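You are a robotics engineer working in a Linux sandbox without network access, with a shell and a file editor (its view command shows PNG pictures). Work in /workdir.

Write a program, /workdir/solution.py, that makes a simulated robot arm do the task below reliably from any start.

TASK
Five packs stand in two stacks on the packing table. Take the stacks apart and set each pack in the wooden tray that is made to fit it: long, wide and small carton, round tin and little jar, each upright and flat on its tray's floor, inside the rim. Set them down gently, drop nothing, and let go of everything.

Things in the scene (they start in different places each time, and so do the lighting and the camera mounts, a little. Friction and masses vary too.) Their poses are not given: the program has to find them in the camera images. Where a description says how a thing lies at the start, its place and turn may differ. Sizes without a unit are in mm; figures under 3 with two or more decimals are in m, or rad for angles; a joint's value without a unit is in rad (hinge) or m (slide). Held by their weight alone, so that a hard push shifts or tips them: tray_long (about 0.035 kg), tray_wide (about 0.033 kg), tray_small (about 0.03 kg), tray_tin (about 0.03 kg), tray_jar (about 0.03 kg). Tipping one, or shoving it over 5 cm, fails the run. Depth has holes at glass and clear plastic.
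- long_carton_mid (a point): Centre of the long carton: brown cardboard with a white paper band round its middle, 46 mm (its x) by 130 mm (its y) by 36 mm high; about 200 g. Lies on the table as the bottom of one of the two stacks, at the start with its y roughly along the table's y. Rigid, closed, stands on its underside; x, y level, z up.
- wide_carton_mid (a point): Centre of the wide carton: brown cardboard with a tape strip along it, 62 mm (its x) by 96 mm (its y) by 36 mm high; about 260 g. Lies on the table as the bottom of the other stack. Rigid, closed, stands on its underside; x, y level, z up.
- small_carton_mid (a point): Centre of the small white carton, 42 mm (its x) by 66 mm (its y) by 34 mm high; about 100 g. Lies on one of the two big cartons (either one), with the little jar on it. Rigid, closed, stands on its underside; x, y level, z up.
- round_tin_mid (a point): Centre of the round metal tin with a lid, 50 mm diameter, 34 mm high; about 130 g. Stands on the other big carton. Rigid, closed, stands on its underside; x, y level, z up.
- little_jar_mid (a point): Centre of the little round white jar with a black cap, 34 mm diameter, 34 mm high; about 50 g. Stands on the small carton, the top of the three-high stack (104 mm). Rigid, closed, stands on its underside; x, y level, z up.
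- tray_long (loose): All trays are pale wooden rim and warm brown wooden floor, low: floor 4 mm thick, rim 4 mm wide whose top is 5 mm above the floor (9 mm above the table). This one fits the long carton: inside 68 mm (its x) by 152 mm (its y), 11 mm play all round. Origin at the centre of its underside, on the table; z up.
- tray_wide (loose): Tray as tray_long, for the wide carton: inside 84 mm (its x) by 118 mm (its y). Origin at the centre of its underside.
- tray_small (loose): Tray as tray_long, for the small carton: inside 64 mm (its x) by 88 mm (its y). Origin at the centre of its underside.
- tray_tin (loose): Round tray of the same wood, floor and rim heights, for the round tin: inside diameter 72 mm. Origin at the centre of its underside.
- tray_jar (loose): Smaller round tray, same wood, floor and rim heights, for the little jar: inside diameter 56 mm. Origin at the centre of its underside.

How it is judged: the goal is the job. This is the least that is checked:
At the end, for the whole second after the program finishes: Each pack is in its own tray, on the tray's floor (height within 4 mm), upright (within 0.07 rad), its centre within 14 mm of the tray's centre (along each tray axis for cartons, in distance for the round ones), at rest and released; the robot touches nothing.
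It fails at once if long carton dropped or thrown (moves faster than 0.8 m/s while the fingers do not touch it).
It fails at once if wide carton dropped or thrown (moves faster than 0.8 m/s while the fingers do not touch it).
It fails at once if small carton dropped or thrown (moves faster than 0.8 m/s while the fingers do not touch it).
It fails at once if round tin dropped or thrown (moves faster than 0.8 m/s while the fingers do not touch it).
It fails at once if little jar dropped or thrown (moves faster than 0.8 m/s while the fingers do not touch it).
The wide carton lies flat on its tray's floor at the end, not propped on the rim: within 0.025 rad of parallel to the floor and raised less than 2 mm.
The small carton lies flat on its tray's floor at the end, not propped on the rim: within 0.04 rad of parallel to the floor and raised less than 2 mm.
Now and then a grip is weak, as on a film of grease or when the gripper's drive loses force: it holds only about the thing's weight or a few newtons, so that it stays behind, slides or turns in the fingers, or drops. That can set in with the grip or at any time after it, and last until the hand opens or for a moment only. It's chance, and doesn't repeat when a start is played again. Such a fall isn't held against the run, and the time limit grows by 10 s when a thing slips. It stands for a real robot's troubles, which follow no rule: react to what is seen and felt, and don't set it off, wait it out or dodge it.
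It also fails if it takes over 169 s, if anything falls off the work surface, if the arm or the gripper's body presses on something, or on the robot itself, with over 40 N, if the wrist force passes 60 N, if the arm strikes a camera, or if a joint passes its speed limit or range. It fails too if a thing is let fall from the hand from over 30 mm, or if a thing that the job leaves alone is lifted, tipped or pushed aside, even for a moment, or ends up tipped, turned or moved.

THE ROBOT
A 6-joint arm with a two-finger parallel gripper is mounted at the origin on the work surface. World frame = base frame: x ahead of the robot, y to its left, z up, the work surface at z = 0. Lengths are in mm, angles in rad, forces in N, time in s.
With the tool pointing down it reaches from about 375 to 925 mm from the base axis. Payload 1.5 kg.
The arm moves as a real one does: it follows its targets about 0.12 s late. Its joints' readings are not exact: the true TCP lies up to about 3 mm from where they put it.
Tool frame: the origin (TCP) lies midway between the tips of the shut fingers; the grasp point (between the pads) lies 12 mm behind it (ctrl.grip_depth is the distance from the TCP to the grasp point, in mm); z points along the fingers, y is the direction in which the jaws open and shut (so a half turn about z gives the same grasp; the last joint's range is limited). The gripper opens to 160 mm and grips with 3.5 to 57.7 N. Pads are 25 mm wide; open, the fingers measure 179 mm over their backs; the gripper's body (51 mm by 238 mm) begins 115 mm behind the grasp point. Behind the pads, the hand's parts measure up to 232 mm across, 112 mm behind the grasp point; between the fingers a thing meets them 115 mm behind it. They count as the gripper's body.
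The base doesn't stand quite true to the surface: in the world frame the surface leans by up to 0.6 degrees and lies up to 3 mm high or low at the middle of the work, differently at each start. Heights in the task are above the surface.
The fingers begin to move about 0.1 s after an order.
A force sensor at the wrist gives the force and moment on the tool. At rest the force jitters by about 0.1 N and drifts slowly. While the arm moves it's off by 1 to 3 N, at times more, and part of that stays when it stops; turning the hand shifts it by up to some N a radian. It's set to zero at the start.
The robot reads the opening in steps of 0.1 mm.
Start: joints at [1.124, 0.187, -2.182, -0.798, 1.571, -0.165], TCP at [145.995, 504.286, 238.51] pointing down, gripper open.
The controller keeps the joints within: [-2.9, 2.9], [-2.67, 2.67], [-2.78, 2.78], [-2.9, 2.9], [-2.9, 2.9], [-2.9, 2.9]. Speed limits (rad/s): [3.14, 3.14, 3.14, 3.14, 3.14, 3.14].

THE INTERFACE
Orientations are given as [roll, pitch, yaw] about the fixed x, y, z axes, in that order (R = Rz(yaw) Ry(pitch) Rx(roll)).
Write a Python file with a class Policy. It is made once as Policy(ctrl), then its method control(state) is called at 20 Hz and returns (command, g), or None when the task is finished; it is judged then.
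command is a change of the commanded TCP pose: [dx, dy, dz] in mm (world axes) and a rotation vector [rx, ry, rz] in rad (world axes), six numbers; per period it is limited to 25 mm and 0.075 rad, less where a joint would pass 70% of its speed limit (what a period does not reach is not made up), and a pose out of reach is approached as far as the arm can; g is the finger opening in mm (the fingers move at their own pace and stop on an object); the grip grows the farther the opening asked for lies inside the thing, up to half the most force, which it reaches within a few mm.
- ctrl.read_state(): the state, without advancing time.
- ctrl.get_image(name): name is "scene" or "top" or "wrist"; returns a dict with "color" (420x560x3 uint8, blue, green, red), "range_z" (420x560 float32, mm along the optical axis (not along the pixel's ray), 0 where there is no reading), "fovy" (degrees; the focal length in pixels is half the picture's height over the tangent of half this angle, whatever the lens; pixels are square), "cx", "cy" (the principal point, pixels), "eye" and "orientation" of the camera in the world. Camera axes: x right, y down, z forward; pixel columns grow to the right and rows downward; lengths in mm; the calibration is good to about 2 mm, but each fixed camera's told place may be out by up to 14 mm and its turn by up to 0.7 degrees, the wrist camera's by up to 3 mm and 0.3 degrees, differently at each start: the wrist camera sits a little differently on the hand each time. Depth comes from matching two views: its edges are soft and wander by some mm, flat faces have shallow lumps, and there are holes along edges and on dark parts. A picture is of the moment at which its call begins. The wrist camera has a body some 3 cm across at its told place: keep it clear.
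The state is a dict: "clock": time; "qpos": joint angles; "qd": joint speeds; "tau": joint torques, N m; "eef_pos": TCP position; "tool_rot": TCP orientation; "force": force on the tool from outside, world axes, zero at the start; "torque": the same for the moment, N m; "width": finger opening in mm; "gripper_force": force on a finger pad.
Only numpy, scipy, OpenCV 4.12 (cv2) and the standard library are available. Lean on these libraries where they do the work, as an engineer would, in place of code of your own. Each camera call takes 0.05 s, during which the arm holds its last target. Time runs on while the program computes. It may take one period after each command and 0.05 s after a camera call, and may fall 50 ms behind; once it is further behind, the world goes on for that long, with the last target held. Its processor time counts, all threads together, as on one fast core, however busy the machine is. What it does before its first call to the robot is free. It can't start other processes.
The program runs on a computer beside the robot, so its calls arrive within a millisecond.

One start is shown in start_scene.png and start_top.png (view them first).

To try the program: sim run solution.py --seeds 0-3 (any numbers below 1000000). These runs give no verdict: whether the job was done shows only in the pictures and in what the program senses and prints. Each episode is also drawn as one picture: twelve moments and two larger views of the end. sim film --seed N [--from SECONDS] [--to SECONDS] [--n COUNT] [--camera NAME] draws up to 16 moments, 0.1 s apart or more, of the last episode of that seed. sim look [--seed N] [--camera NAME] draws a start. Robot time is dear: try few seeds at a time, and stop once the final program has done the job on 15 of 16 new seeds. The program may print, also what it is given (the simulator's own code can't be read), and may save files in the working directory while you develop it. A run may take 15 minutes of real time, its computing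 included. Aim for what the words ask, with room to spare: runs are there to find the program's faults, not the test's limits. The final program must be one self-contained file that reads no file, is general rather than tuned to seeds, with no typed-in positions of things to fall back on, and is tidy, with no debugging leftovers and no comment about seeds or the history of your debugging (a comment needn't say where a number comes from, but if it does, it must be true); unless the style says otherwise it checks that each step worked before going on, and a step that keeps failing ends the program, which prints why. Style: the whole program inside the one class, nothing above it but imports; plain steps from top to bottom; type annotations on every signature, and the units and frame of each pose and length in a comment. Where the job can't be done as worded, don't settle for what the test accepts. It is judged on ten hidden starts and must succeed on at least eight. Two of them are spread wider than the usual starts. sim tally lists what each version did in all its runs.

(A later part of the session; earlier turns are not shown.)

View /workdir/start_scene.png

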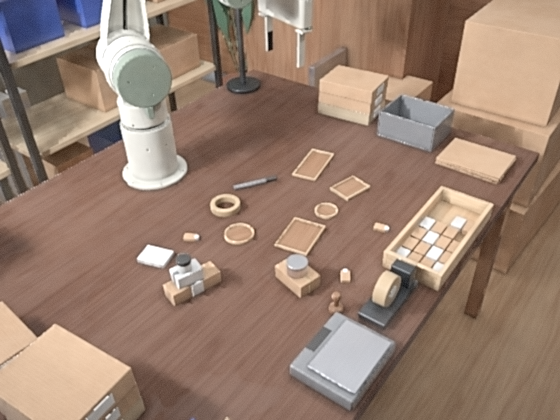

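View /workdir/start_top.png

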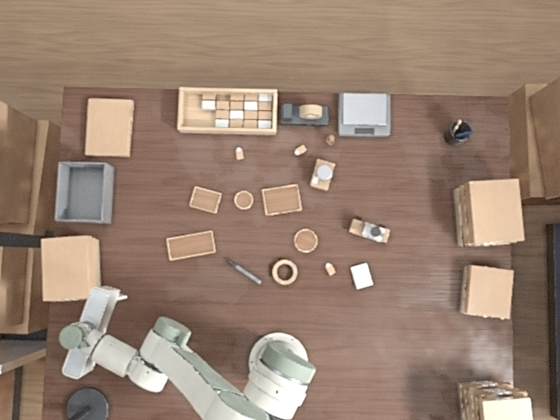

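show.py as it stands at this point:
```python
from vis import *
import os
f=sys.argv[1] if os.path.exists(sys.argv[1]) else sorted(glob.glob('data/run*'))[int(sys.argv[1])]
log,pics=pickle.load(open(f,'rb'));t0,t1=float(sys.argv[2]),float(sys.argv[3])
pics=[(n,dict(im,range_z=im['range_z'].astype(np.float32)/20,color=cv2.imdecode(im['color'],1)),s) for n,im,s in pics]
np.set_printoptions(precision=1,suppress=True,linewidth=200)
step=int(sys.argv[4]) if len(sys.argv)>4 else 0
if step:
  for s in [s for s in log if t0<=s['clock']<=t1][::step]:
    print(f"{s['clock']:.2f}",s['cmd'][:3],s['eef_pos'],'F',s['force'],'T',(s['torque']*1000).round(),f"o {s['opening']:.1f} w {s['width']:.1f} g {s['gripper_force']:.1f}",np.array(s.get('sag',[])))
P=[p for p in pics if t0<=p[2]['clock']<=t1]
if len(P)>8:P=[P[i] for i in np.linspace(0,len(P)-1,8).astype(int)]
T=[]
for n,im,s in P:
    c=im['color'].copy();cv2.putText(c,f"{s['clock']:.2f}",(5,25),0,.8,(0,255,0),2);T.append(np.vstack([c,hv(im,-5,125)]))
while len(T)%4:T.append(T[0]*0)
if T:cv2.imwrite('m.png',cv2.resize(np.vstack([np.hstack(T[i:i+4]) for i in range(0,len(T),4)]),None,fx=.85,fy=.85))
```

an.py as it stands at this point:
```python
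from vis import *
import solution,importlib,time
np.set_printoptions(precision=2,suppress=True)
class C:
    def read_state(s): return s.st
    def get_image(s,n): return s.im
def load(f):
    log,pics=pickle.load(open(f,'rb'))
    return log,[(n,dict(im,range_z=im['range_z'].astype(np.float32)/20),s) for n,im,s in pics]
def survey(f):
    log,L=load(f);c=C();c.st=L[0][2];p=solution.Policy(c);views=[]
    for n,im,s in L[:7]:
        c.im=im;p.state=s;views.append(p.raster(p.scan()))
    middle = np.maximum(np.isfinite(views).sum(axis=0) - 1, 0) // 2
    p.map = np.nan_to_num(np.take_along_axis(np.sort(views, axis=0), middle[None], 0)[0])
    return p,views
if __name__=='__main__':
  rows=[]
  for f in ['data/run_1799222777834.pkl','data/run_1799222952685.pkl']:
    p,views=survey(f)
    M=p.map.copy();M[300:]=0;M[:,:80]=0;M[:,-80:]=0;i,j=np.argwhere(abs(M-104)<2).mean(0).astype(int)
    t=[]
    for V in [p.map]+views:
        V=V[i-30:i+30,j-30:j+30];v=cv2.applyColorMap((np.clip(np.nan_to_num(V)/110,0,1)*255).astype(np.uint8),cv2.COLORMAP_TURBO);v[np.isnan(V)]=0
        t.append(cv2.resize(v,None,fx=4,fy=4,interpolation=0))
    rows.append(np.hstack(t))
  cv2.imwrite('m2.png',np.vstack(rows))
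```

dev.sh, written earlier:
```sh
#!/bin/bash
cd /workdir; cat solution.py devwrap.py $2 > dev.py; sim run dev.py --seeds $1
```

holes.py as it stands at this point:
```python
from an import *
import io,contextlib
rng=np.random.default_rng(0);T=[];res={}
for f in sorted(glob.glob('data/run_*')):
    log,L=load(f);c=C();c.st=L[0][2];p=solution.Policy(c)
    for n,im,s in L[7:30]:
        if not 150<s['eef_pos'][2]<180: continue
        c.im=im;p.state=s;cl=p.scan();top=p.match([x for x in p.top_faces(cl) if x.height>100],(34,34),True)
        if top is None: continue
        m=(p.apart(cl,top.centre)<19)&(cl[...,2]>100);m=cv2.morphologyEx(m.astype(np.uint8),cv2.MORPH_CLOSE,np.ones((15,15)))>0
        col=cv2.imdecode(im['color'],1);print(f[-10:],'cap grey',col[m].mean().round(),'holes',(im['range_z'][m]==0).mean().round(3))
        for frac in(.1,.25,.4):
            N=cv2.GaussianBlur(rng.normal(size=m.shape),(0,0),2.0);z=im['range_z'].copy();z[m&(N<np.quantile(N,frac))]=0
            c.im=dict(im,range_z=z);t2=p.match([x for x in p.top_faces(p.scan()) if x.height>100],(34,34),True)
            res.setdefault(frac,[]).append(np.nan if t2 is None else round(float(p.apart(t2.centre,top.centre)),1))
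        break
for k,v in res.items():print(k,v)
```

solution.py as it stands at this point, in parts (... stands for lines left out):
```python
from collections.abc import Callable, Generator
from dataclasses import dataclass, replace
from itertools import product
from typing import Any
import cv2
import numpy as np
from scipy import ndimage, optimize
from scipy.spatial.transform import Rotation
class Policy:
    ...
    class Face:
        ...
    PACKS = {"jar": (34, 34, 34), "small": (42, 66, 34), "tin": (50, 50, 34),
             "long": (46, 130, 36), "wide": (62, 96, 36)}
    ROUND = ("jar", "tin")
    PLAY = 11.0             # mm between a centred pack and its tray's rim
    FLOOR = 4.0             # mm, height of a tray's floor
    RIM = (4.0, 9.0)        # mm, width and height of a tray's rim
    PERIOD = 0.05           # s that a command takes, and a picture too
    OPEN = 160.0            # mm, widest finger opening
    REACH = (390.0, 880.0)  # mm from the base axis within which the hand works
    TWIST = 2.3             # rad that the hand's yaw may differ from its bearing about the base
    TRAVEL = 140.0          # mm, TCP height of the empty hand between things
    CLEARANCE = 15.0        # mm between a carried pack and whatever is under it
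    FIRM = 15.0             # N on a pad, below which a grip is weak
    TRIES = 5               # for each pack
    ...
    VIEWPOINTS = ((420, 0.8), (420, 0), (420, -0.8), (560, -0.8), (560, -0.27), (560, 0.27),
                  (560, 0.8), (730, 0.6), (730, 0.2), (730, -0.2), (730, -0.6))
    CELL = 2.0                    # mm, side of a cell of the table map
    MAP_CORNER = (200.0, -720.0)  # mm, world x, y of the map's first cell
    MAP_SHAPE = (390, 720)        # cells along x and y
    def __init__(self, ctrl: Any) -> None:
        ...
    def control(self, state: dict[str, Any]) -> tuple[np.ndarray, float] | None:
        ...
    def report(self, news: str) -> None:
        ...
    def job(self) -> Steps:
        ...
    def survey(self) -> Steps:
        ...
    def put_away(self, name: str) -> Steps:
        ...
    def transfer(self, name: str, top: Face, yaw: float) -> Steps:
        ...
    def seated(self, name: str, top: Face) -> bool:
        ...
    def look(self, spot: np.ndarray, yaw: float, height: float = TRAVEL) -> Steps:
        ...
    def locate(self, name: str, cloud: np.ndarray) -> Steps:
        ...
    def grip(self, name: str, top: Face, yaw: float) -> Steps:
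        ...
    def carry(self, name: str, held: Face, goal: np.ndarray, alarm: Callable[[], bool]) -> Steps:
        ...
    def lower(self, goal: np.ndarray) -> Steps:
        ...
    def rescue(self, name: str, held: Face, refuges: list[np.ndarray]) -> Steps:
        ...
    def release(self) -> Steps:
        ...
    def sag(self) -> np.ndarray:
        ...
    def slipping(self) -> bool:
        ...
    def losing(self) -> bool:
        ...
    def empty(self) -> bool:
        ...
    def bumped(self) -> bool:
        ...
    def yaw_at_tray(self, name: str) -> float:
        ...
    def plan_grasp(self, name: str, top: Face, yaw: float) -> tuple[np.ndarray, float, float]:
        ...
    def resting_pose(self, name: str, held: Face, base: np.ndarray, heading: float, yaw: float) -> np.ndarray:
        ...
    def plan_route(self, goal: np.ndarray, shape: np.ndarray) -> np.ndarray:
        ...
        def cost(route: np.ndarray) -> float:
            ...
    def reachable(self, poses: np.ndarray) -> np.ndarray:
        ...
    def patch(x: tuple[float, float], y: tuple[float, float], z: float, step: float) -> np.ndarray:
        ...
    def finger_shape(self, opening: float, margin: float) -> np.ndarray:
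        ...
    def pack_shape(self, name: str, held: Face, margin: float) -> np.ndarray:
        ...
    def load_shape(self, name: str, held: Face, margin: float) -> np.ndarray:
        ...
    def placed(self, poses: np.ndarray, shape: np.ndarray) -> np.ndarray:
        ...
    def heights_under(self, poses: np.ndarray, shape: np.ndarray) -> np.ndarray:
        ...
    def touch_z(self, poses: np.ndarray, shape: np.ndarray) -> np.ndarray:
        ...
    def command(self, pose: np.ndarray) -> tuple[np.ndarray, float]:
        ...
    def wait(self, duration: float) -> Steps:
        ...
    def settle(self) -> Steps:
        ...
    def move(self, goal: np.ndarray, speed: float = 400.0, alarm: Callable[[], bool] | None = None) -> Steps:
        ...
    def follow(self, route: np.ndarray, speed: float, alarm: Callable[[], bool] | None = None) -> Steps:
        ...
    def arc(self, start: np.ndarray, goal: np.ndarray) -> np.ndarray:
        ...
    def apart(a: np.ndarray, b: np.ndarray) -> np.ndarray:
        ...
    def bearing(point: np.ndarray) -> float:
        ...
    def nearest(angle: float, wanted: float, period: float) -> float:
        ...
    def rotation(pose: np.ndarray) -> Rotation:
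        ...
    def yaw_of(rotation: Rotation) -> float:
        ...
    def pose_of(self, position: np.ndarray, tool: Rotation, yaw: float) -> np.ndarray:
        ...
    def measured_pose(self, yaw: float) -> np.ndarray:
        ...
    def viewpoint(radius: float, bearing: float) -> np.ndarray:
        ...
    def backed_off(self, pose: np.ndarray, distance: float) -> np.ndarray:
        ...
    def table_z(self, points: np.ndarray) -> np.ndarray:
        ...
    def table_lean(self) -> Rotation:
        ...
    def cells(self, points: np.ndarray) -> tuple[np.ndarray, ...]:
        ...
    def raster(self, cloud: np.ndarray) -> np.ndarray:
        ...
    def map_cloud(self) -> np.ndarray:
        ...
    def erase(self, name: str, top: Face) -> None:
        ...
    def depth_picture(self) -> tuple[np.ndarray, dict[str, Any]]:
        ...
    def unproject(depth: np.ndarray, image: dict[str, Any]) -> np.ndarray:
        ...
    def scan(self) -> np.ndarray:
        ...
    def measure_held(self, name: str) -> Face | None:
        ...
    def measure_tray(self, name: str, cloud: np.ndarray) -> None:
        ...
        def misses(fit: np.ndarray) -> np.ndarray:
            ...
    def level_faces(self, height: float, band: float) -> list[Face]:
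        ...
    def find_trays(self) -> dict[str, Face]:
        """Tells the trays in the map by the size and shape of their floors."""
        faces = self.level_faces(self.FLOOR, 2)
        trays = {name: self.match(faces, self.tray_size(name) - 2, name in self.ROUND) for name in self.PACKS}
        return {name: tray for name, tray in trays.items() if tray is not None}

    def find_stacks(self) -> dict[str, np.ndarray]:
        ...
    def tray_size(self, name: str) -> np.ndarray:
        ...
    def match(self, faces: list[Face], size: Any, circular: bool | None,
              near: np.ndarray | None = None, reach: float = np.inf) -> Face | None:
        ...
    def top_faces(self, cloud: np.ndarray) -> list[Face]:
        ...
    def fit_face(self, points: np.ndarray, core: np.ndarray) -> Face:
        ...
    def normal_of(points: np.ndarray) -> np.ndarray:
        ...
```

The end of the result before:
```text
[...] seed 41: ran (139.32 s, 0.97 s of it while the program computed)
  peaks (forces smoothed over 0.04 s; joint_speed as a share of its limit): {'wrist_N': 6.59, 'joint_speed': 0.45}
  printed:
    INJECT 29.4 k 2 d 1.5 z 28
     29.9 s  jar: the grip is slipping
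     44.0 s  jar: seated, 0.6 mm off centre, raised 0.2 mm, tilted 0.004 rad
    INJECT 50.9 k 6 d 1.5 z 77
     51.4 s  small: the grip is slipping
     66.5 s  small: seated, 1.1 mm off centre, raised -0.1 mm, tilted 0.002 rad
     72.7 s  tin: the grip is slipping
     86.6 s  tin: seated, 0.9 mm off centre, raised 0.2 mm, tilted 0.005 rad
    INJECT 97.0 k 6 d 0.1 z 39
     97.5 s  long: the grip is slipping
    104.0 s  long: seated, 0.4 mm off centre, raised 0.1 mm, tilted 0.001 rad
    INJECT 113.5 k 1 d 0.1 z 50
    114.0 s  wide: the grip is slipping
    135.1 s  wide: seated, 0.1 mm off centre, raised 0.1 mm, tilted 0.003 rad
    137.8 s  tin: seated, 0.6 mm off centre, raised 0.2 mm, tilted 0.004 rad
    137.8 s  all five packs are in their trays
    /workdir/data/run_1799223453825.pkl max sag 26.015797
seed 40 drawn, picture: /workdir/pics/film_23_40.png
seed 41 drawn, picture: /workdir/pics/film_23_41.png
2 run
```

```bash
cd /workdir; python3 show.py data/run_1799223459200.pkl 36.3 37.6 1; echo;  python3 show.py data/run_1799223453825.pkl 71.7 73 1; python3 show.py data/run_1799223453825.pkl 50 60
```

View /workdir/pics/film_23_41.png

```text
36.31 [488.8 393.5   7.7] [488.3 393.1   9.4] F [ 0.1  0.1 -0.6] T [-9. -1. -2.] o 54.0 w 54.0 g 0.0 []
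36.36 [488.8 393.5   7.7] [488.1 392.9   7.7] F [-0.2 -0.3 -0.6] T [-10.   9.  15.] o 54.0 w 54.0 g 0.0 []
36.41 [488.8 393.5   7.7] [488.2 393.1   7.2] F [-0.1 -0.2 -0.5] T [-10.   5.   4.] o 54.0 w 54.0 g 0.0 []
36.46 [488.8 393.5   7.7] [488.7 393.3   7.5] F [-0.3 -0.1 -0. ] T [-17.  -9.   4.] o 54.0 w 54.0 g 0.0 []
36.51 [488.8 393.5   7.7] [489.2 393.7   8. ] F [ 0.3 -0.2  0.6] T [  8. -18.   6.] o 54.0 w 54.0 g 0.0 []
36.56 [488.8 393.5   7.7] [489.1 393.7   7.9] F [ 0.1 -0.2  0.1] T [ 8. -7. -7.] o 54.0 w 54.0 g 0.0 []
36.61 [488.8 393.5   7.7] [488.9 393.6   7.7] F [-0.2 -0.5  0. ] T [-27.  33.   8.] o 24.0 w 54.0 g 0.0 []
36.66 [488.8 393.5   7.7] [489.1 393.7   7.9] F [-0.3 -0.5  0.3] T [ 11. -19. -11.] o 24.0 w 54.0 g 0.0 []
36.71 [488.8 393.5   7.7] [489.1 393.7   8. ] F [-0.1 -0.3  0.4] T [  2. -24.   3.] o 24.0 w 49.6 g 0.0 []
36.76 [488.8 393.5   7.7] [489.  393.7   7.9] F [-0.3 -0.4 -0.1] T [  7. -11.  -1.] o 24.0 w 41.5 g 0.0 []
36.81 [488.8 393.5   7.7] [489.  393.8   7.9] F [-0.6  0.1 -0.6] T [107.  42.  -6.] o 24.0 w 33.3 g 29.1 []
36.86 [488.8 393.5   7.7] [489.  393.7   7.9] F [-0.1 -0.8 -0.4] T [-36. -34.  12.] o 24.0 w 33.3 g 28.9 []
36.91 [488.8 393.5   7.7] [489.  393.7   7.9] F [-0.  -0.6 -0.4] T [-15.  -8.  17.] o 24.0 w 33.3 g 28.8 []
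36.96 [488.8 393.5   7.7] [489.  393.7   7.9] F [-0.2 -0.5 -0.5] T [15. -5.  6.] o 24.0 w 33.3 g 28.9 []
37.01 [488.8 393.5   7.7] [489.  393.7   7.9] F [-0.2 -0.5 -0.7] T [  8. -13.   1.] o 24.0 w 33.3 g 28.8 []
37.06 [488.8 393.5   7.7] [489.  393.7   7.9] F [-0.2 -0.2 -0.7] T [-1.  6.  7.] o 24.0 w 33.3 g 28.8 []
37.11 [488.8 393.5   7.7] [489.  393.7   7.9] F [-0.1 -0.4 -0.6] T [16. -6.  3.] o 24.0 w 33.3 g 28.8 [0.  0.3]
37.26 [488.8 393.5   7.7] [489.1 393.8   8.1] F [-0.1 -0.4 -0.3] T [ 13. -18.  -2.] o 24.0 w 33.9 g 3.9 []
37.31 [488.8 393.5   7.7] [489.1 393.8   8.1] F [-0.  -0.3 -0.3] T [ 27. -29.  -1.] o 24.0 w 33.6 g 3.6 []
37.36 [488.8 393.5   7.7] [489.1 393.8   8.1] F [ 0.3 -0.4 -0.3] T [ 18. -30.  11.] o 24.0 w 33.6 g 3.6 []
37.41 [488.8 393.5   7.7] [489.1 393.8   8.1] F [-0.  -0.4 -0.3] T [ 43. -12.   8.] o 24.0 w 33.6 g 3.7 []
37.51 [488.8 393.5   7.7] [489.1 393.8   8.1] F [ 0.1 -0.5 -0.2] T [ 30. -12.   8.] o 24.0 w 33.6 g 3.7 []
37.56 [488.8 393.5   7.7] [489.1 393.8   8.1] F [ 0.1 -0.4 -0.2] T [ 19. -24.  19.] o 24.0 w 33.6 g 3.7 []

71.72 [ 470.8 -284.6   52. ] [ 470.9 -284.5   52.1] F [-0.   0.  -0.1] T [ -4.  15. -14.] o 70.0 w 69.9 g 0.0 []
71.77 [ 470.8 -284.6   52. ] [ 470.9 -284.5   52. ] F [-0.2 -0.2 -0.3] T [ 31.  30. -15.] o 40.0 w 69.9 g 0.0 []
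71.82 [ 470.8 -284.6   52. ] [ 471.  -284.7   52.2] F [ 0.  -0.5  0. ] T [-14.  -2.  10.] o 40.0 w 69.9 g 0.0 []
71.87 [ 470.8 -284.6   52. ] [ 471.  -284.6   52.2] F [-0.1 -0.3 -0.2] T [ 7. 31.  2.] o 40.0 w 65.7 g 0.0 []
71.92 [ 470.8 -284.6   52. ] [ 471.  -284.6   52.2] F [-0.  -0.2 -0.2] T [-10.   1.  -2.] o 40.0 w 57.4 g 0.0 []
71.97 [ 470.8 -284.6   52. ] [ 471.  -284.6   52.3] F [ 0.5 -0.6 -0.4] T [ -4. -56. -10.] o 40.0 w 49.4 g 29.1 []
72.02 [ 470.8 -284.6   52. ] [ 471.  -284.7   52.3] F [-0.1 -0.3 -0. ] T [ 8. -6.  2.] o 40.0 w 49.4 g 28.8 []
72.07 [ 470.8 -284.6   52. ] [ 471.  -284.7   52.3] F [-0.1 -0.3  0. ] T [  4. -33.  -8.] o 40.0 w 49.4 g 28.8 []
72.12 [ 470.8 -284.6   52. ] [ 471.  -284.7   52.3] F [-0.1 -0.5 -0.2] T [ -6. -15.   5.] o 40.0 w 49.4 g 28.8 []
72.17 [ 470.8 -284.6   52. ] [ 471.  -284.7   52.3] F [ 0.  -0.5  0.1] T [-9. -8. 11.] o 40.0 w 49.4 g 28.9 []
72.22 [ 470.8 -284.6   52. ] [ 471.  -284.7   52.3] F [-0.  -0.5  0.1] T [-14.  10.   4.] o 40.0 w 49.4 g 28.8 []
72.27 [ 470.8 -284.6   52. ] [ 471.  -284.7   52.3] F [-0.1 -0.4  0.1] T [ -6.   2. -14.] o 40.0 w 49.4 g 28.9 [0.  0.3]
72.42 [ 470.8 -284.6   53.3] [ 471.  -284.7   52.3] F [ 0.1 -0.5 -0.1] T [ -4. -32.  -2.] o 40.0 w 49.4 g 28.9 [0.  0.3]
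72.52 [ 470.8 -284.6   53.3] [ 470.8 -284.6   52.9] F [-0.1  0.  -1.3] T [18. 19. -3.] o 40.0 w 49.2 g 28.9 []
72.57 [ 470.8 -284.6   53.3] [ 471.2 -284.8   53.6] F [ 0.1 -0.3 -0.6] T [ -4. -14.  -8.] o 40.0 w 49.2 g 28.8 []
72.62 [ 470.8 -284.6   53.3] [ 471.2 -284.9   53.8] F [-0.3 -0.5 -1.1] T [-26.   6.   5.] o 40.0 w 49.2 g 28.8 []
72.67 [ 470.8 -284.6   53.3] [ 471.  -284.8   53.7] F [-0.3 -0.2 -1.4] T [-15.  13. -10.] o 40.0 w 49.2 g 28.8 []
72.77 [ 470.8 -284.6   53.3] [ 471.  -284.7   53.7] F [-0.1 -0.4 -1.1] T [-16.  17.  14.] o 40.0 w 49.2 g 28.8 []
72.82 [ 470.8 -284.6   53.3] [ 471.  -284.7   53.7] F [-0.3 -0.5 -1.2] T [-19.   8.   3.] o 40.0 w 49.2 g 28.8 []
72.87 [ 470.8 -284.6   53.3] [ 471.  -284.7   53.6] F [-0.1 -0.6 -1.3] T [ -6.  13. -12.] o 40.0 w 49.2 g 28.8 []
72.92 [ 470.8 -284.6   53.3] [ 471.  -284.7   53.6] F [-0.3 -0.6 -1.3] T [-7.  7.  5.] o 40.0 w 49.2 g 28.8 [0.  0.3]
```

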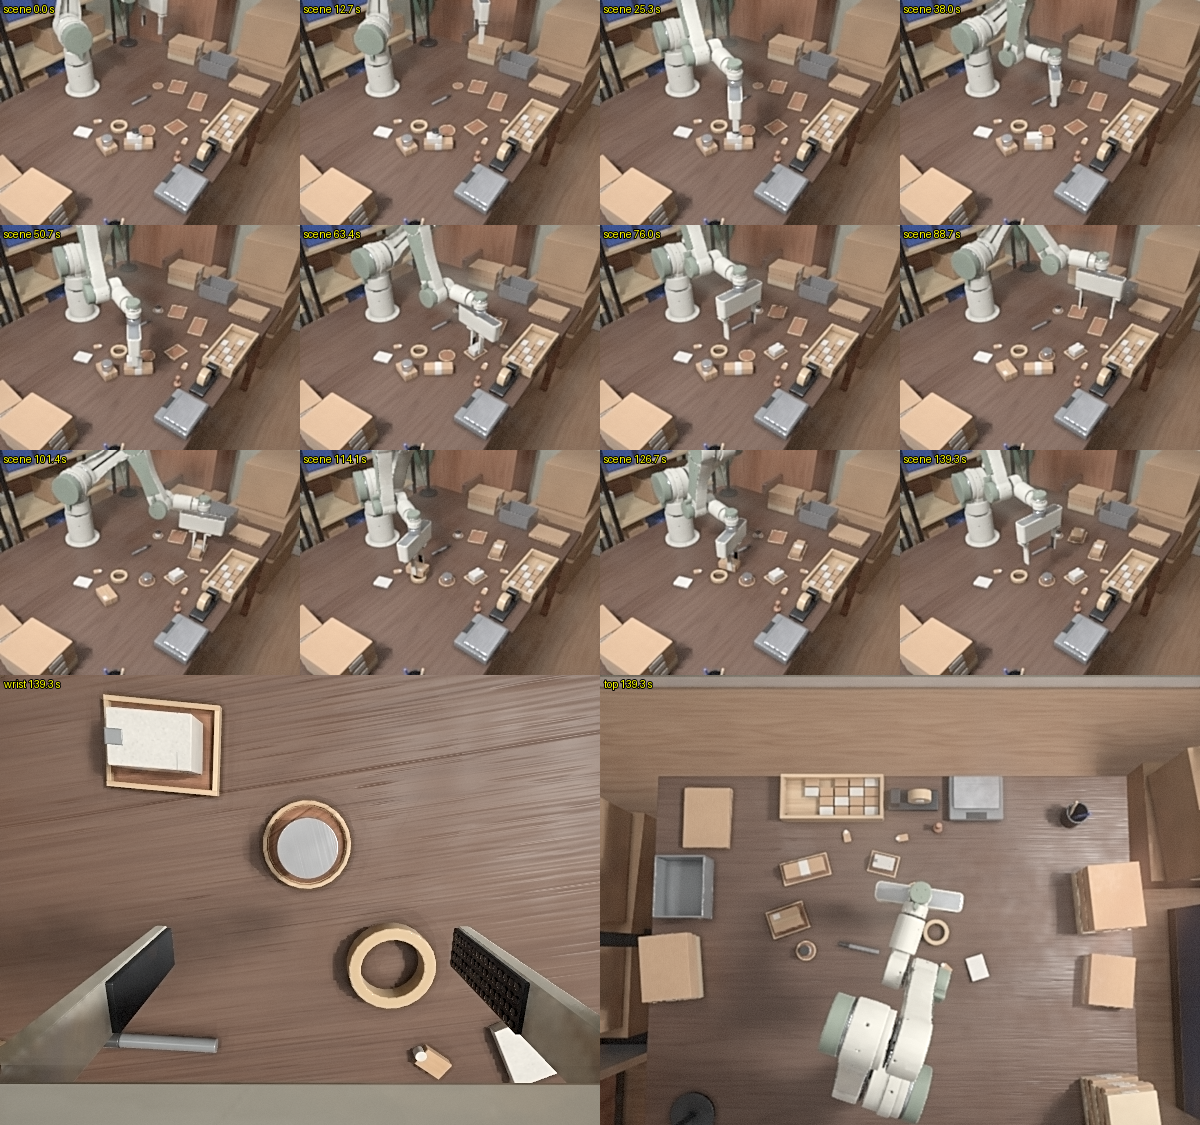

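```bash
cd /workdir; md5sum solution.py; sim run solution.py --seeds 100-107 | tee final1.txt
```

```text
bb9620ebe2d82d3c00167a69e8361f51  solution.py
seed 100: ran (112.03 s, 0.53 s of it while the program computed)
  peaks (forces smoothed over 0.04 s; joint_speed as a share of its limit): {'wrist_N': 6.7, 'joint_speed': 0.44}
  printed:
     32.1 s  jar: seated, 1.1 mm off centre, raised 0.2 mm, tilted 0.008 rad
     38.0 s  small: poor grip, 41.9 mm wide, 10.4 N
     51.2 s  small: seated, 0.4 mm off centre, raised -0.0 mm, tilted 0.004 rad
     64.6 s  tin: seated, 1.6 mm off centre, raised 0.2 mm, tilted 0.001 rad
     85.3 s  long: seated, 0.5 mm off centre, raised 0.2 mm, tilted 0.001 rad
     94.2 s  wide: the grip is slipping
    110.6 s  wide: seated, 0.4 mm off centre, raised 0.2 mm, tilted 0.003 rad
    110.6 s  all five packs are in their trays
seed 101: ran (40.42 s, 0.12 s of it while the program computed)
  peaks (forces smoothed over 0.04 s; joint_speed as a share of its limit): {'wrist_N': 2.0, 'joint_speed': 0.33}
  printed:
     19.1 s  not found: the tray for jar
     39.0 s  not found: the tray for jar
     39.0 s  giving up: the survey does not show every tray and pack
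seed 102: ran (96.37 s, 0.42 s of it while the program computed)
  peaks (forces smoothed over 0.04 s; joint_speed as a share of its limit): {'wrist_N': 5.64, 'joint_speed': 0.44}
  printed:
     32.2 s  jar: seated, 0.9 mm off centre, raised 0.2 mm, tilted 0.010 rad
     50.0 s  small: seated, 1.0 mm off centre, raised -0.0 mm, tilted 0.002 rad
     63.5 s  tin: seated, 0.5 mm off centre, raised 0.2 mm, tilted 0.004 rad
     76.6 s  long: seated, 2.7 mm off centre, raised 0.1 mm, tilted 0.001 rad
     95.0 s  wide: seated, 1.3 mm off centre, raised 0.2 mm, tilted 0.001 rad
     95.0 s  all five packs are in their trays
seed 103: ran (117.96 s, 0.56 s of it while the program computed)
  peaks (forces smoothed over 0.04 s; joint_speed as a share of its limit): {'wrist_N': 9.14, 'joint_speed': 0.47}
  printed:
     33.9 s  jar: seated, 1.2 mm off centre, raised 0.1 mm, tilted 0.005 rad
     51.5 s  small: seated, 0.2 mm off centre, raised -0.1 mm, tilted 0.002 rad
     59.4 s  tin: the grip is slipping
     77.6 s  tin: seated, 1.0 mm off centre, raised 0.1 mm, tilted 0.006 rad
     98.3 s  long: seated, 0.3 mm off centre, raised 0.0 mm, tilted 0.001 rad
    116.5 s  wide: seated, 0.8 mm off centre, raised 0.0 mm, tilted 0.002 rad
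    116.5 s  all five packs are in their trays
seed 104: ran (99.91 s, 0.46 s of it while the program computed)
  peaks (forces smoothed over 0.04 s; joint_speed as a share of its limit): {'wrist_N': 3.98, 'joint_speed': 0.44}
  printed:
     32.6 s  jar: seated, 1.1 mm off centre, raised 0.1 mm, tilted 0.007 rad
     50.6 s  small: seated, 1.2 mm off centre, raised -0.1 mm, tilted 0.003 rad
     64.2 s  tin: seated, 1.0 mm off centre, raised 0.1 mm, tilted 0.002 rad
     85.1 s  long: seated, 1.2 mm off centre, raised -0.0 mm, tilted 0.001 rad
     98.5 s  wide: seated, 0.3 mm off centre, raised 0.0 mm, tilted 0.003 rad
     98.5 s  all five packs are in their trays
seed 105: ran (115.82 s, 0.42 s of it while the program computed)
  peaks (forces smoothed over 0.04 s; joint_speed as a share of its limit): {'wrist_N': 5.25, 'joint_speed': 0.44}
  printed:
     19.4 s  not found: the tray for wide
     52.2 s  jar: seated, 1.5 mm off centre, raised 0.1 mm, tilted 0.006 rad
     69.0 s  small: seated, 0.5 mm off centre, raised -0.1 mm, tilted 0.003 rad
     81.4 s  tin: seated, 1.6 mm off centre, raised 0.1 mm, tilted 0.002 rad
     96.9 s  long: seated, 1.1 mm off centre, raised 0.0 mm, tilted 0.002 rad
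    114.4 s  wide: seated, 0.8 mm off centre, raised 0.1 mm, tilted 0.002 rad
    114.4 s  all five packs are in their trays
seed 106: ran (101.13 s, 0.58 s of it while the program computed)
  peaks (forces smoothed over 0.04 s; joint_speed as a share of its limit): {'wrist_N': 6.88, 'joint_speed': 0.39}
  printed:
     31.5 s  jar: seated, 1.3 mm off centre, raised 0.1 mm, tilted 0.006 rad
     46.5 s  small: seated, 0.8 mm off centre, raised -0.1 mm, tilted 0.004 rad
     59.4 s  tin: seated, 1.6 mm off centre, raised 0.1 mm, tilted 0.004 rad
     68.1 s  long: the grip is slipping
     85.6 s  long: seated, 0.5 mm off centre, raised 0.0 mm, tilted 0.001 rad
     99.7 s  wide: seated, 0.2 mm off centre, raised 0.0 mm, tilted 0.001 rad
     99.7 s  all five packs are in their trays
seed 107: ran (92.98 s, 0.48 s of it while the program computed)
  peaks (forces smoothed over 0.04 s; joint_speed as a share of its limit): {'wrist_N': 5.11, 'joint_speed': 0.42}
  printed:
     33.6 s  jar: seated, 0.8 mm off centre, raised 0.2 mm, tilted 0.007 rad
     47.1 s  small: seated, 0.3 mm off centre, raised -0.0 mm, tilted 0.002 rad
     59.9 s  tin: seated, 1.9 mm off centre, raised 0.2 mm, tilted 0.002 rad
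     76.0 s  long: seated, 0.9 mm off centre, raised 0.1 mm, tilted 0.001 rad
     91.6 s  wide: seated, 1.7 mm off centre, raised 0.1 mm, tilted 0.003 rad
     91.6 s  all five packs are in their trays
seed 100 drawn, picture: /workdir/pics/film_31_100.png
seed 101 drawn, picture: /workdir/pics/film_31_101.png
seed 102 drawn, picture: /workdir/pics/film_31_102.png
seed 103 drawn, picture: /workdir/pics/film_31_103.png
seed 104 drawn, picture: /workdir/pics/film_31_104.png
seed 105 drawn, picture: /workdir/pics/film_31_105.png
seed 106 drawn, picture: /workdir/pics/film_31_106.png
seed 107 drawn, picture: /workdir/pics/film_31_107.png
8 run
```

```bash
cd /workdir; cat > only_survey.py <<'E'

_Base2 = Policy
class Policy(_Base2):
    def job(s):
        yield from s.survey()
    def find_trays(s):
        r=super().find_trays()
        if len(r)<5: raise RuntimeError('first round failed')
        return r
E
./dev.sh 101,105 only_survey.py | tee o.txt; sed -i 's/L\[:7\]/L[:11]/' an.py; cat > an3.py <<'E'
from an import *
import re
rows=[]
for f in re.findall(r'/workdir/data/run_\d+.pkl',open('o.txt').read()):
    p,views=survey(f)
    for F in p.level_faces(4,2): print(F.centre,F.size,round(F.fill,2),round(F.height,1))
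    V=p.map[30:330,90:-90][::-1,::-1];v=cv2.applyColorMap((np.clip((V+2)/14,0,1)*255).astype(np.uint8),cv2.COLORMAP_TURBO)
    rows.append(cv2.resize(v,None,fx=3,fy=3,interpolation=0));print()
cv2.imwrite('m2.png',np.vstack(rows))
E
python3 an3.py
```

View /workdir/m2.png

```text
seed 101: ran (20.5 s)
  peaks (forces smoothed over 0.04 s; joint_speed as a share of its limit): {'wrist_N': 1.93, 'joint_speed': 0.31}
  printed:
     19.1 s  giving up: first round failed
    /workdir/data/run_1799223835271.pkl max sag 0
seed 105: ran (20.7 s)
  peaks (forces smoothed over 0.04 s; joint_speed as a share of its limit): {'wrist_N': 2.08, 'joint_speed': 0.31}
  printed:
     19.4 s  giving up: first round failed
    /workdir/data/run_1799223835860.pkl max sag 0
seed 101 drawn, picture: /workdir/pics/film_33_101.png
seed 105 drawn, picture: /workdir/pics/film_33_105.png
2 run
[390.   211.01   0.09] [70. 72.] 0.8 4.4
[427.59  -2.2    0.87] [52.77 62.62] 0.79 4.6
[ 458.07 -311.83    1.16] [ 85.59 122.06] 0.94 4.2
[468.73 346.16   0.42] [ 73.08 150.62] 0.96 4.2
[553.   676.94   1.61] [ 80.19 182.77] 0.99 5.1
[622.7  292.14   1.79] [67.94 85.42] 0.96 4.1

[417.   118.     6.99] [69.3  72.13] 0.79 4.4
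[ 450.49 -272.02    6.01] [ 69.56 150.55] 0.97 4.2
[445.66 413.39   7.07] [66.37 90.52] 0.91 4.1
[557.05 675.93   8.05] [ 82.29 182.92] 0.99 5.0
[566.99 185.     6.67] [50.   54.01] 0.79 4.5
[603.   362.     6.59] [ 90. 116.] 0.96 4.2
```

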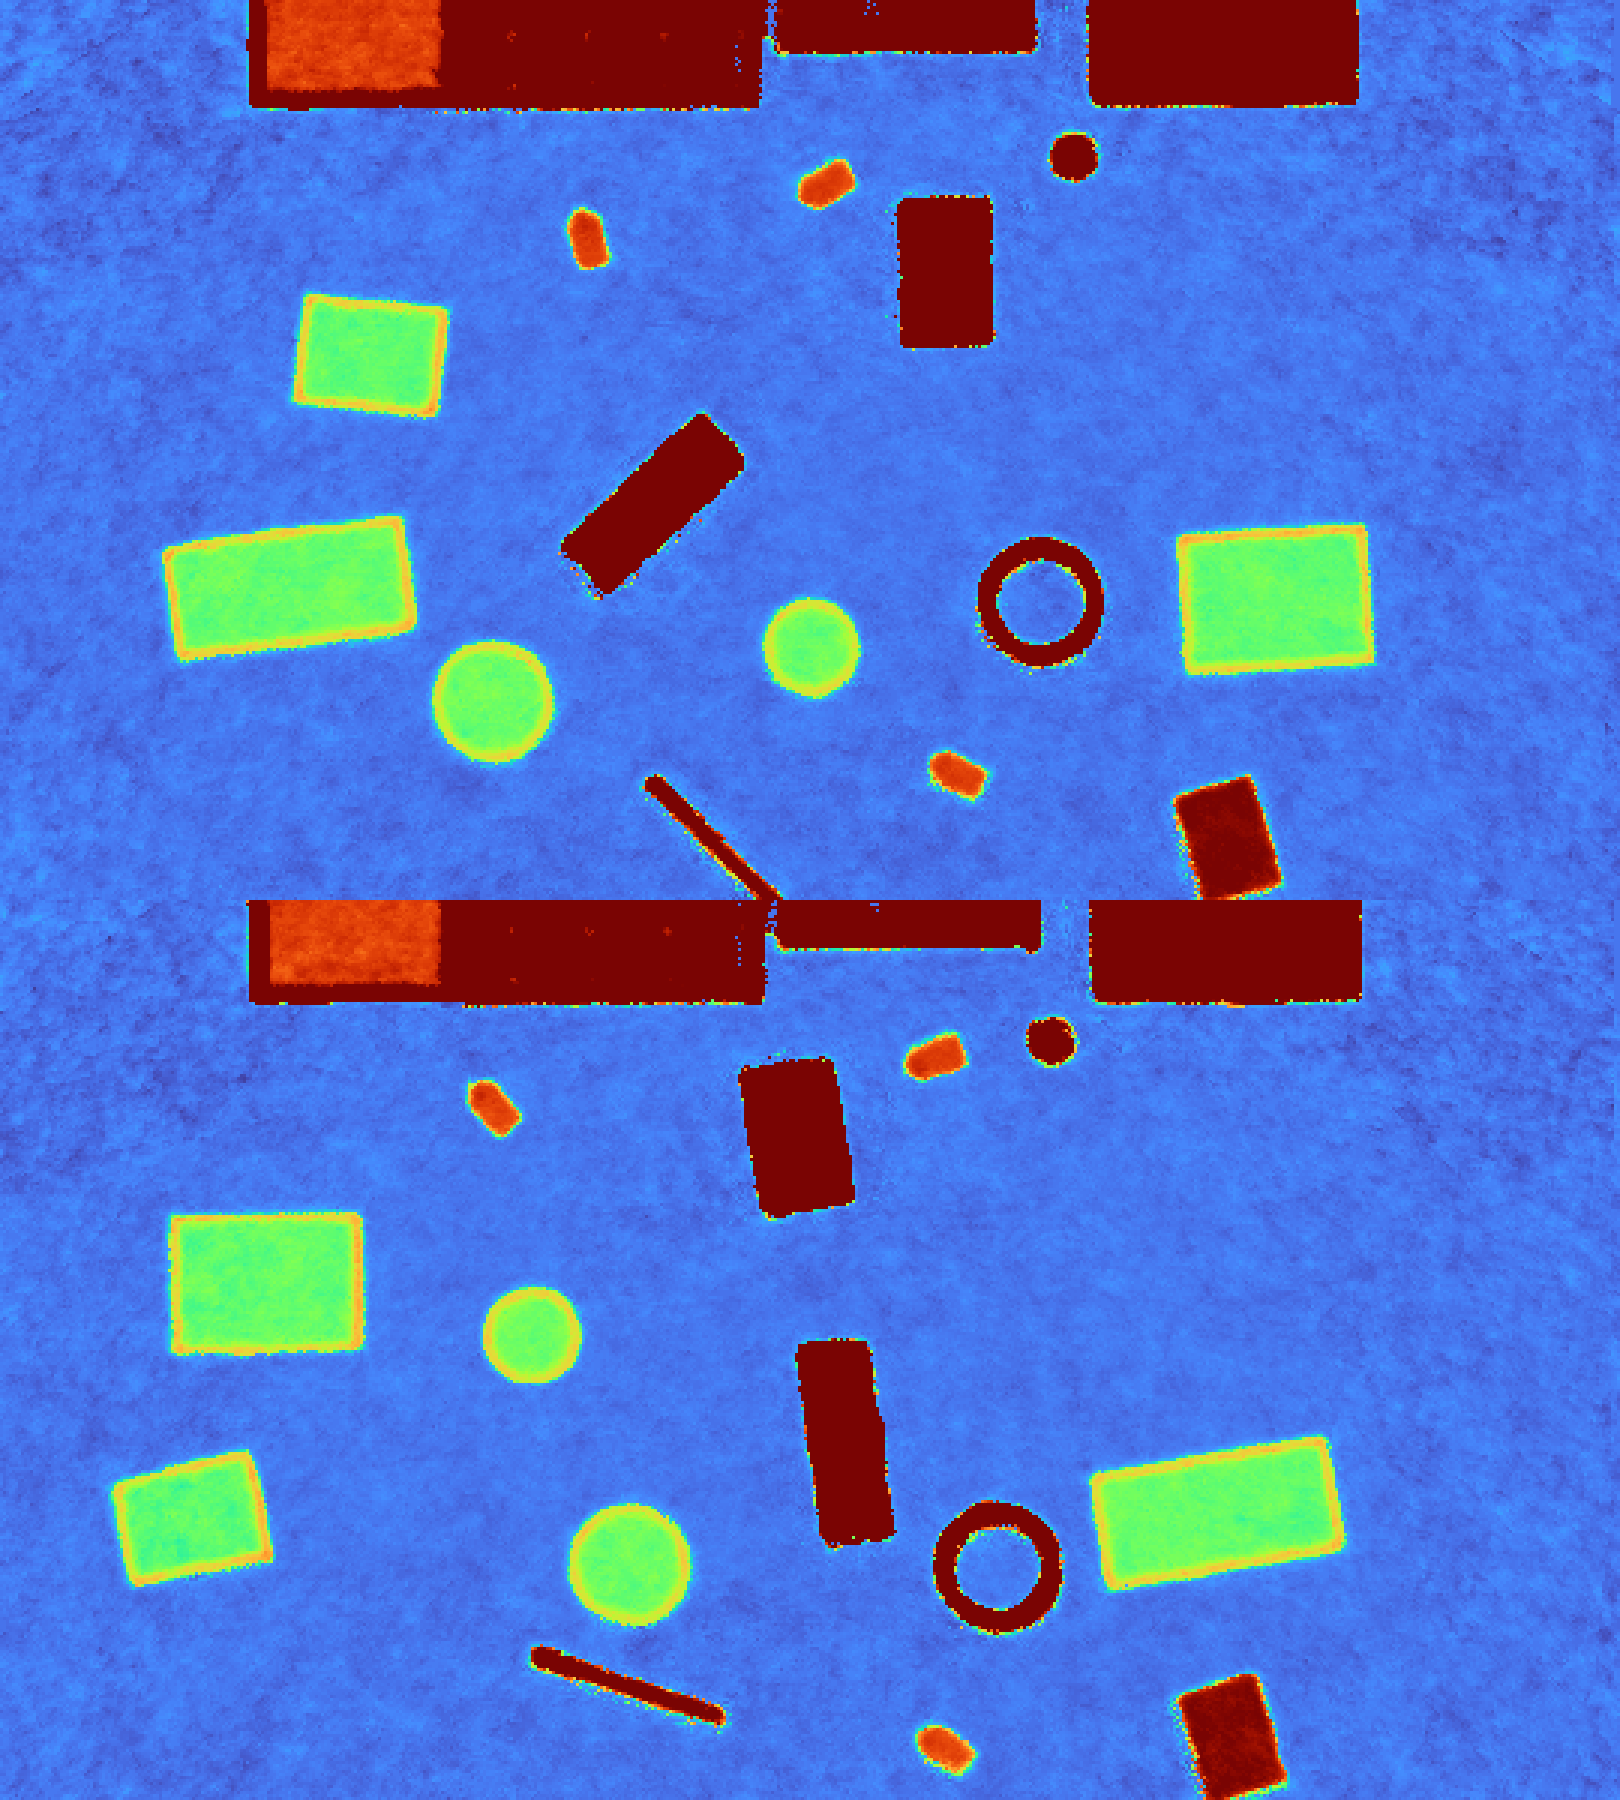

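```bash
cd /workdir; python3 - <<'E'
s=open('solution.py').read()
def rep(a,b):
    global s
    assert s.count(a)==1,a
    s=s.replace(a,b)
rep('''        """Tells the trays in the map by the size and shape of their floors."""
        faces = self.level_faces(self.FLOOR, 2)
        trays = {name: self.match(faces, self.tray_size(name) - 2, name in self.ROUND) for name in self.PACKS}
''','''        """Tells the trays in the map by the size and shape of their outlines."""
        faces = self.level_faces((self.FLOOR + self.RIM[1]) / 2, 3.8)  # floor and rim together
        trays = {name: self.match(faces, self.tray_size(name) + 2 * self.RIM[0], name in self.ROUND)
                 for name in self.PACKS}
''')
open('solution.py','w').write(s)
E
cat > an3.py <<'E'
from an import *
for f in sorted(glob.glob('data/run_*')):
    log,L=load(f);c=C();c.st=L[0][2];p=solution.Policy(c);views=[]
    for n,im,s in L[:11]:
        if s['eef_pos'][2]<240:break
        c.im=im;p.state=s;views.append(p.raster(p.scan()))
    middle = np.maximum(np.isfinite(views).sum(axis=0) - 1, 0) // 2
    p.map = np.nan_to_num(np.take_along_axis(np.sort(views, axis=0), middle[None], 0)[0])
    T=p.find_trays();S=p.find_stacks()
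    tops=[p.match(p.level_faces(h,4),np.array([d,d])-3,None) for d,h in((34,104),(50,70))]
    print(len(views),len(T),len(S),' '.join(f"{t.size-p.tray_size(n)-8} {t.fill:.2f}" for n,t in T.items()),[t.size.round().tolist() for t in tops if t])
E
python3 an3.py
```

```text
7 5 5 [0.   0.01] 0.81 [1.65 3.07] 0.97 [0. 0.] 0.81 [4.01 0.01] 0.97 [3.03 2.99] 0.98 [[32.0, 34.0], [50.0, 50.0]]
7 5 5 [-2.    0.01] 0.81 [3.6  2.46] 0.98 [-0.76  0.41] 0.81 [2.02 2.01] 0.98 [3.1  3.02] 0.98 [[34.0, 34.0], [48.0, 50.0]]
7 5 5 [-1.38  1.3 ] 0.80 [3.9  3.93] 0.98 [0. 0.] 0.80 [2.9  5.23] 0.98 [3.07 4.98] 0.98 [[32.0, 34.0], [48.0, 50.0]]
7 5 5 [-1.5  0.6] 0.79 [3.53 3.47] 0.97 [-3.06  0.51] 0.80 [5.45 2.97] 0.95 [3.02 2.95] 0.97 [[30.0, 35.0], [48.0, 48.0]]
7 5 5 [-2.  0.] 0.81 [4.54 2.67] 0.96 [0.   0.01] 0.80 [4.27 3.49] 0.98 [5.67 1.87] 0.98 [[32.0, 32.0], [47.0, 48.0]]
7 5 5 [-0.35  1.06] 0.80 [3.99 3.07] 0.97 [-0.8   0.62] 0.80 [4.61 4.64] 0.98 [3.57 2.32] 0.97 [[32.0, 34.0], [48.0, 51.0]]
7 5 5 [-2.  0.] 0.81 [3.53 2.28] 0.97 [0.5  0.51] 0.79 [3.14 2.32] 0.98 [3.67 2.45] 0.97 [[32.0, 32.0], [47.0, 49.0]]
7 5 5 [-2.  2.] 0.80 [3.64 2.07] 0.97 [-0.8   0.61] 0.80 [5.02 4.26] 0.98 [3.22 3.06] 0.97 [[32.0, 32.0], [48.0, 50.0]]
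7 5 5 [-0.    0.01] 0.80 [4.12 3.81] 0.96 [-1.99  2.  ] 0.81 [4.55 3.76] 0.97 [3.5  3.65] 0.98 [[32.0, 32.0], [48.0, 50.0]]
7 5 5 [-2.   -1.99] 0.82 [3.88 2.23] 0.97 [-2.2   0.62] 0.80 [2.34 2.36] 0.98 [3.33 4.84] 0.98 [[28.0, 28.0], [48.0, 48.0]]
7 5 0 [-0.36  1.06] 0.80 [4.27 3.86] 0.97 [0.   0.01] 0.81 [4.47 4.86] 0.98 [4.83 5.11] 0.98 [[50.0, 50.0]]
7 5 5 [0.   0.03] 0.80 [2.42 3.98] 0.97 [0.61 0.61] 0.80 [3.19 3.77] 0.97 [3.79 4.6 ] 0.98 [[32.0, 34.0], [46.0, 48.0]]
11 5 5 [0.   0.01] 0.81 [4.5  4.02] 0.97 [0.61 0.61] 0.80 [3.62 2.85] 0.99 [2.75 3.73] 0.98 [[32.0, 32.0], [48.0, 50.0]]
11 5 5 [-0.35  1.05] 0.81 [4.01 2.  ] 0.97 [-2.  0.] 0.82 [3.4  5.08] 0.98 [3.52 4.51] 0.98 [[31.0, 33.0], [48.0, 52.0]]
11 5 5 [-2.    0.01] 0.81 [4.8  3.36] 0.96 [0. 0.] 0.80 [3.14 3.58] 0.98 [3.75 3.  ] 0.98 [[33.0, 33.0], [48.0, 48.0]]
11 5 5 [-2.  0.] 0.82 [2.71 3.43] 0.96 [-0.  0.] 0.80 [3.36 4.77] 0.98 [3.74 3.8 ] 0.98 [[32.0, 32.0], [48.0, 50.0]]
11 5 5 [0.   0.01] 0.80 [3.5  2.27] 0.97 [0. 0.] 0.80 [3.7  4.14] 0.98 [3.52 3.6 ] 0.98 [[32.0, 32.0], [48.0, 48.0]]
11 5 5 [-0.36 -0.36] 0.79 [3.76 2.73] 0.96 [-0.8   0.61] 0.80 [5.08 3.93] 0.97 [3.87 1.93] 0.98 [[32.0, 32.0], [46.0, 50.0]]
11 5 5 [-2.    0.01] 0.83 [4.88 4.41] 0.94 [0.04 1.49] 0.79 [5.33 3.94] 0.97 [1.95 3.65] 0.97 [[32.0, 32.0], [46.0, 48.0]]
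```

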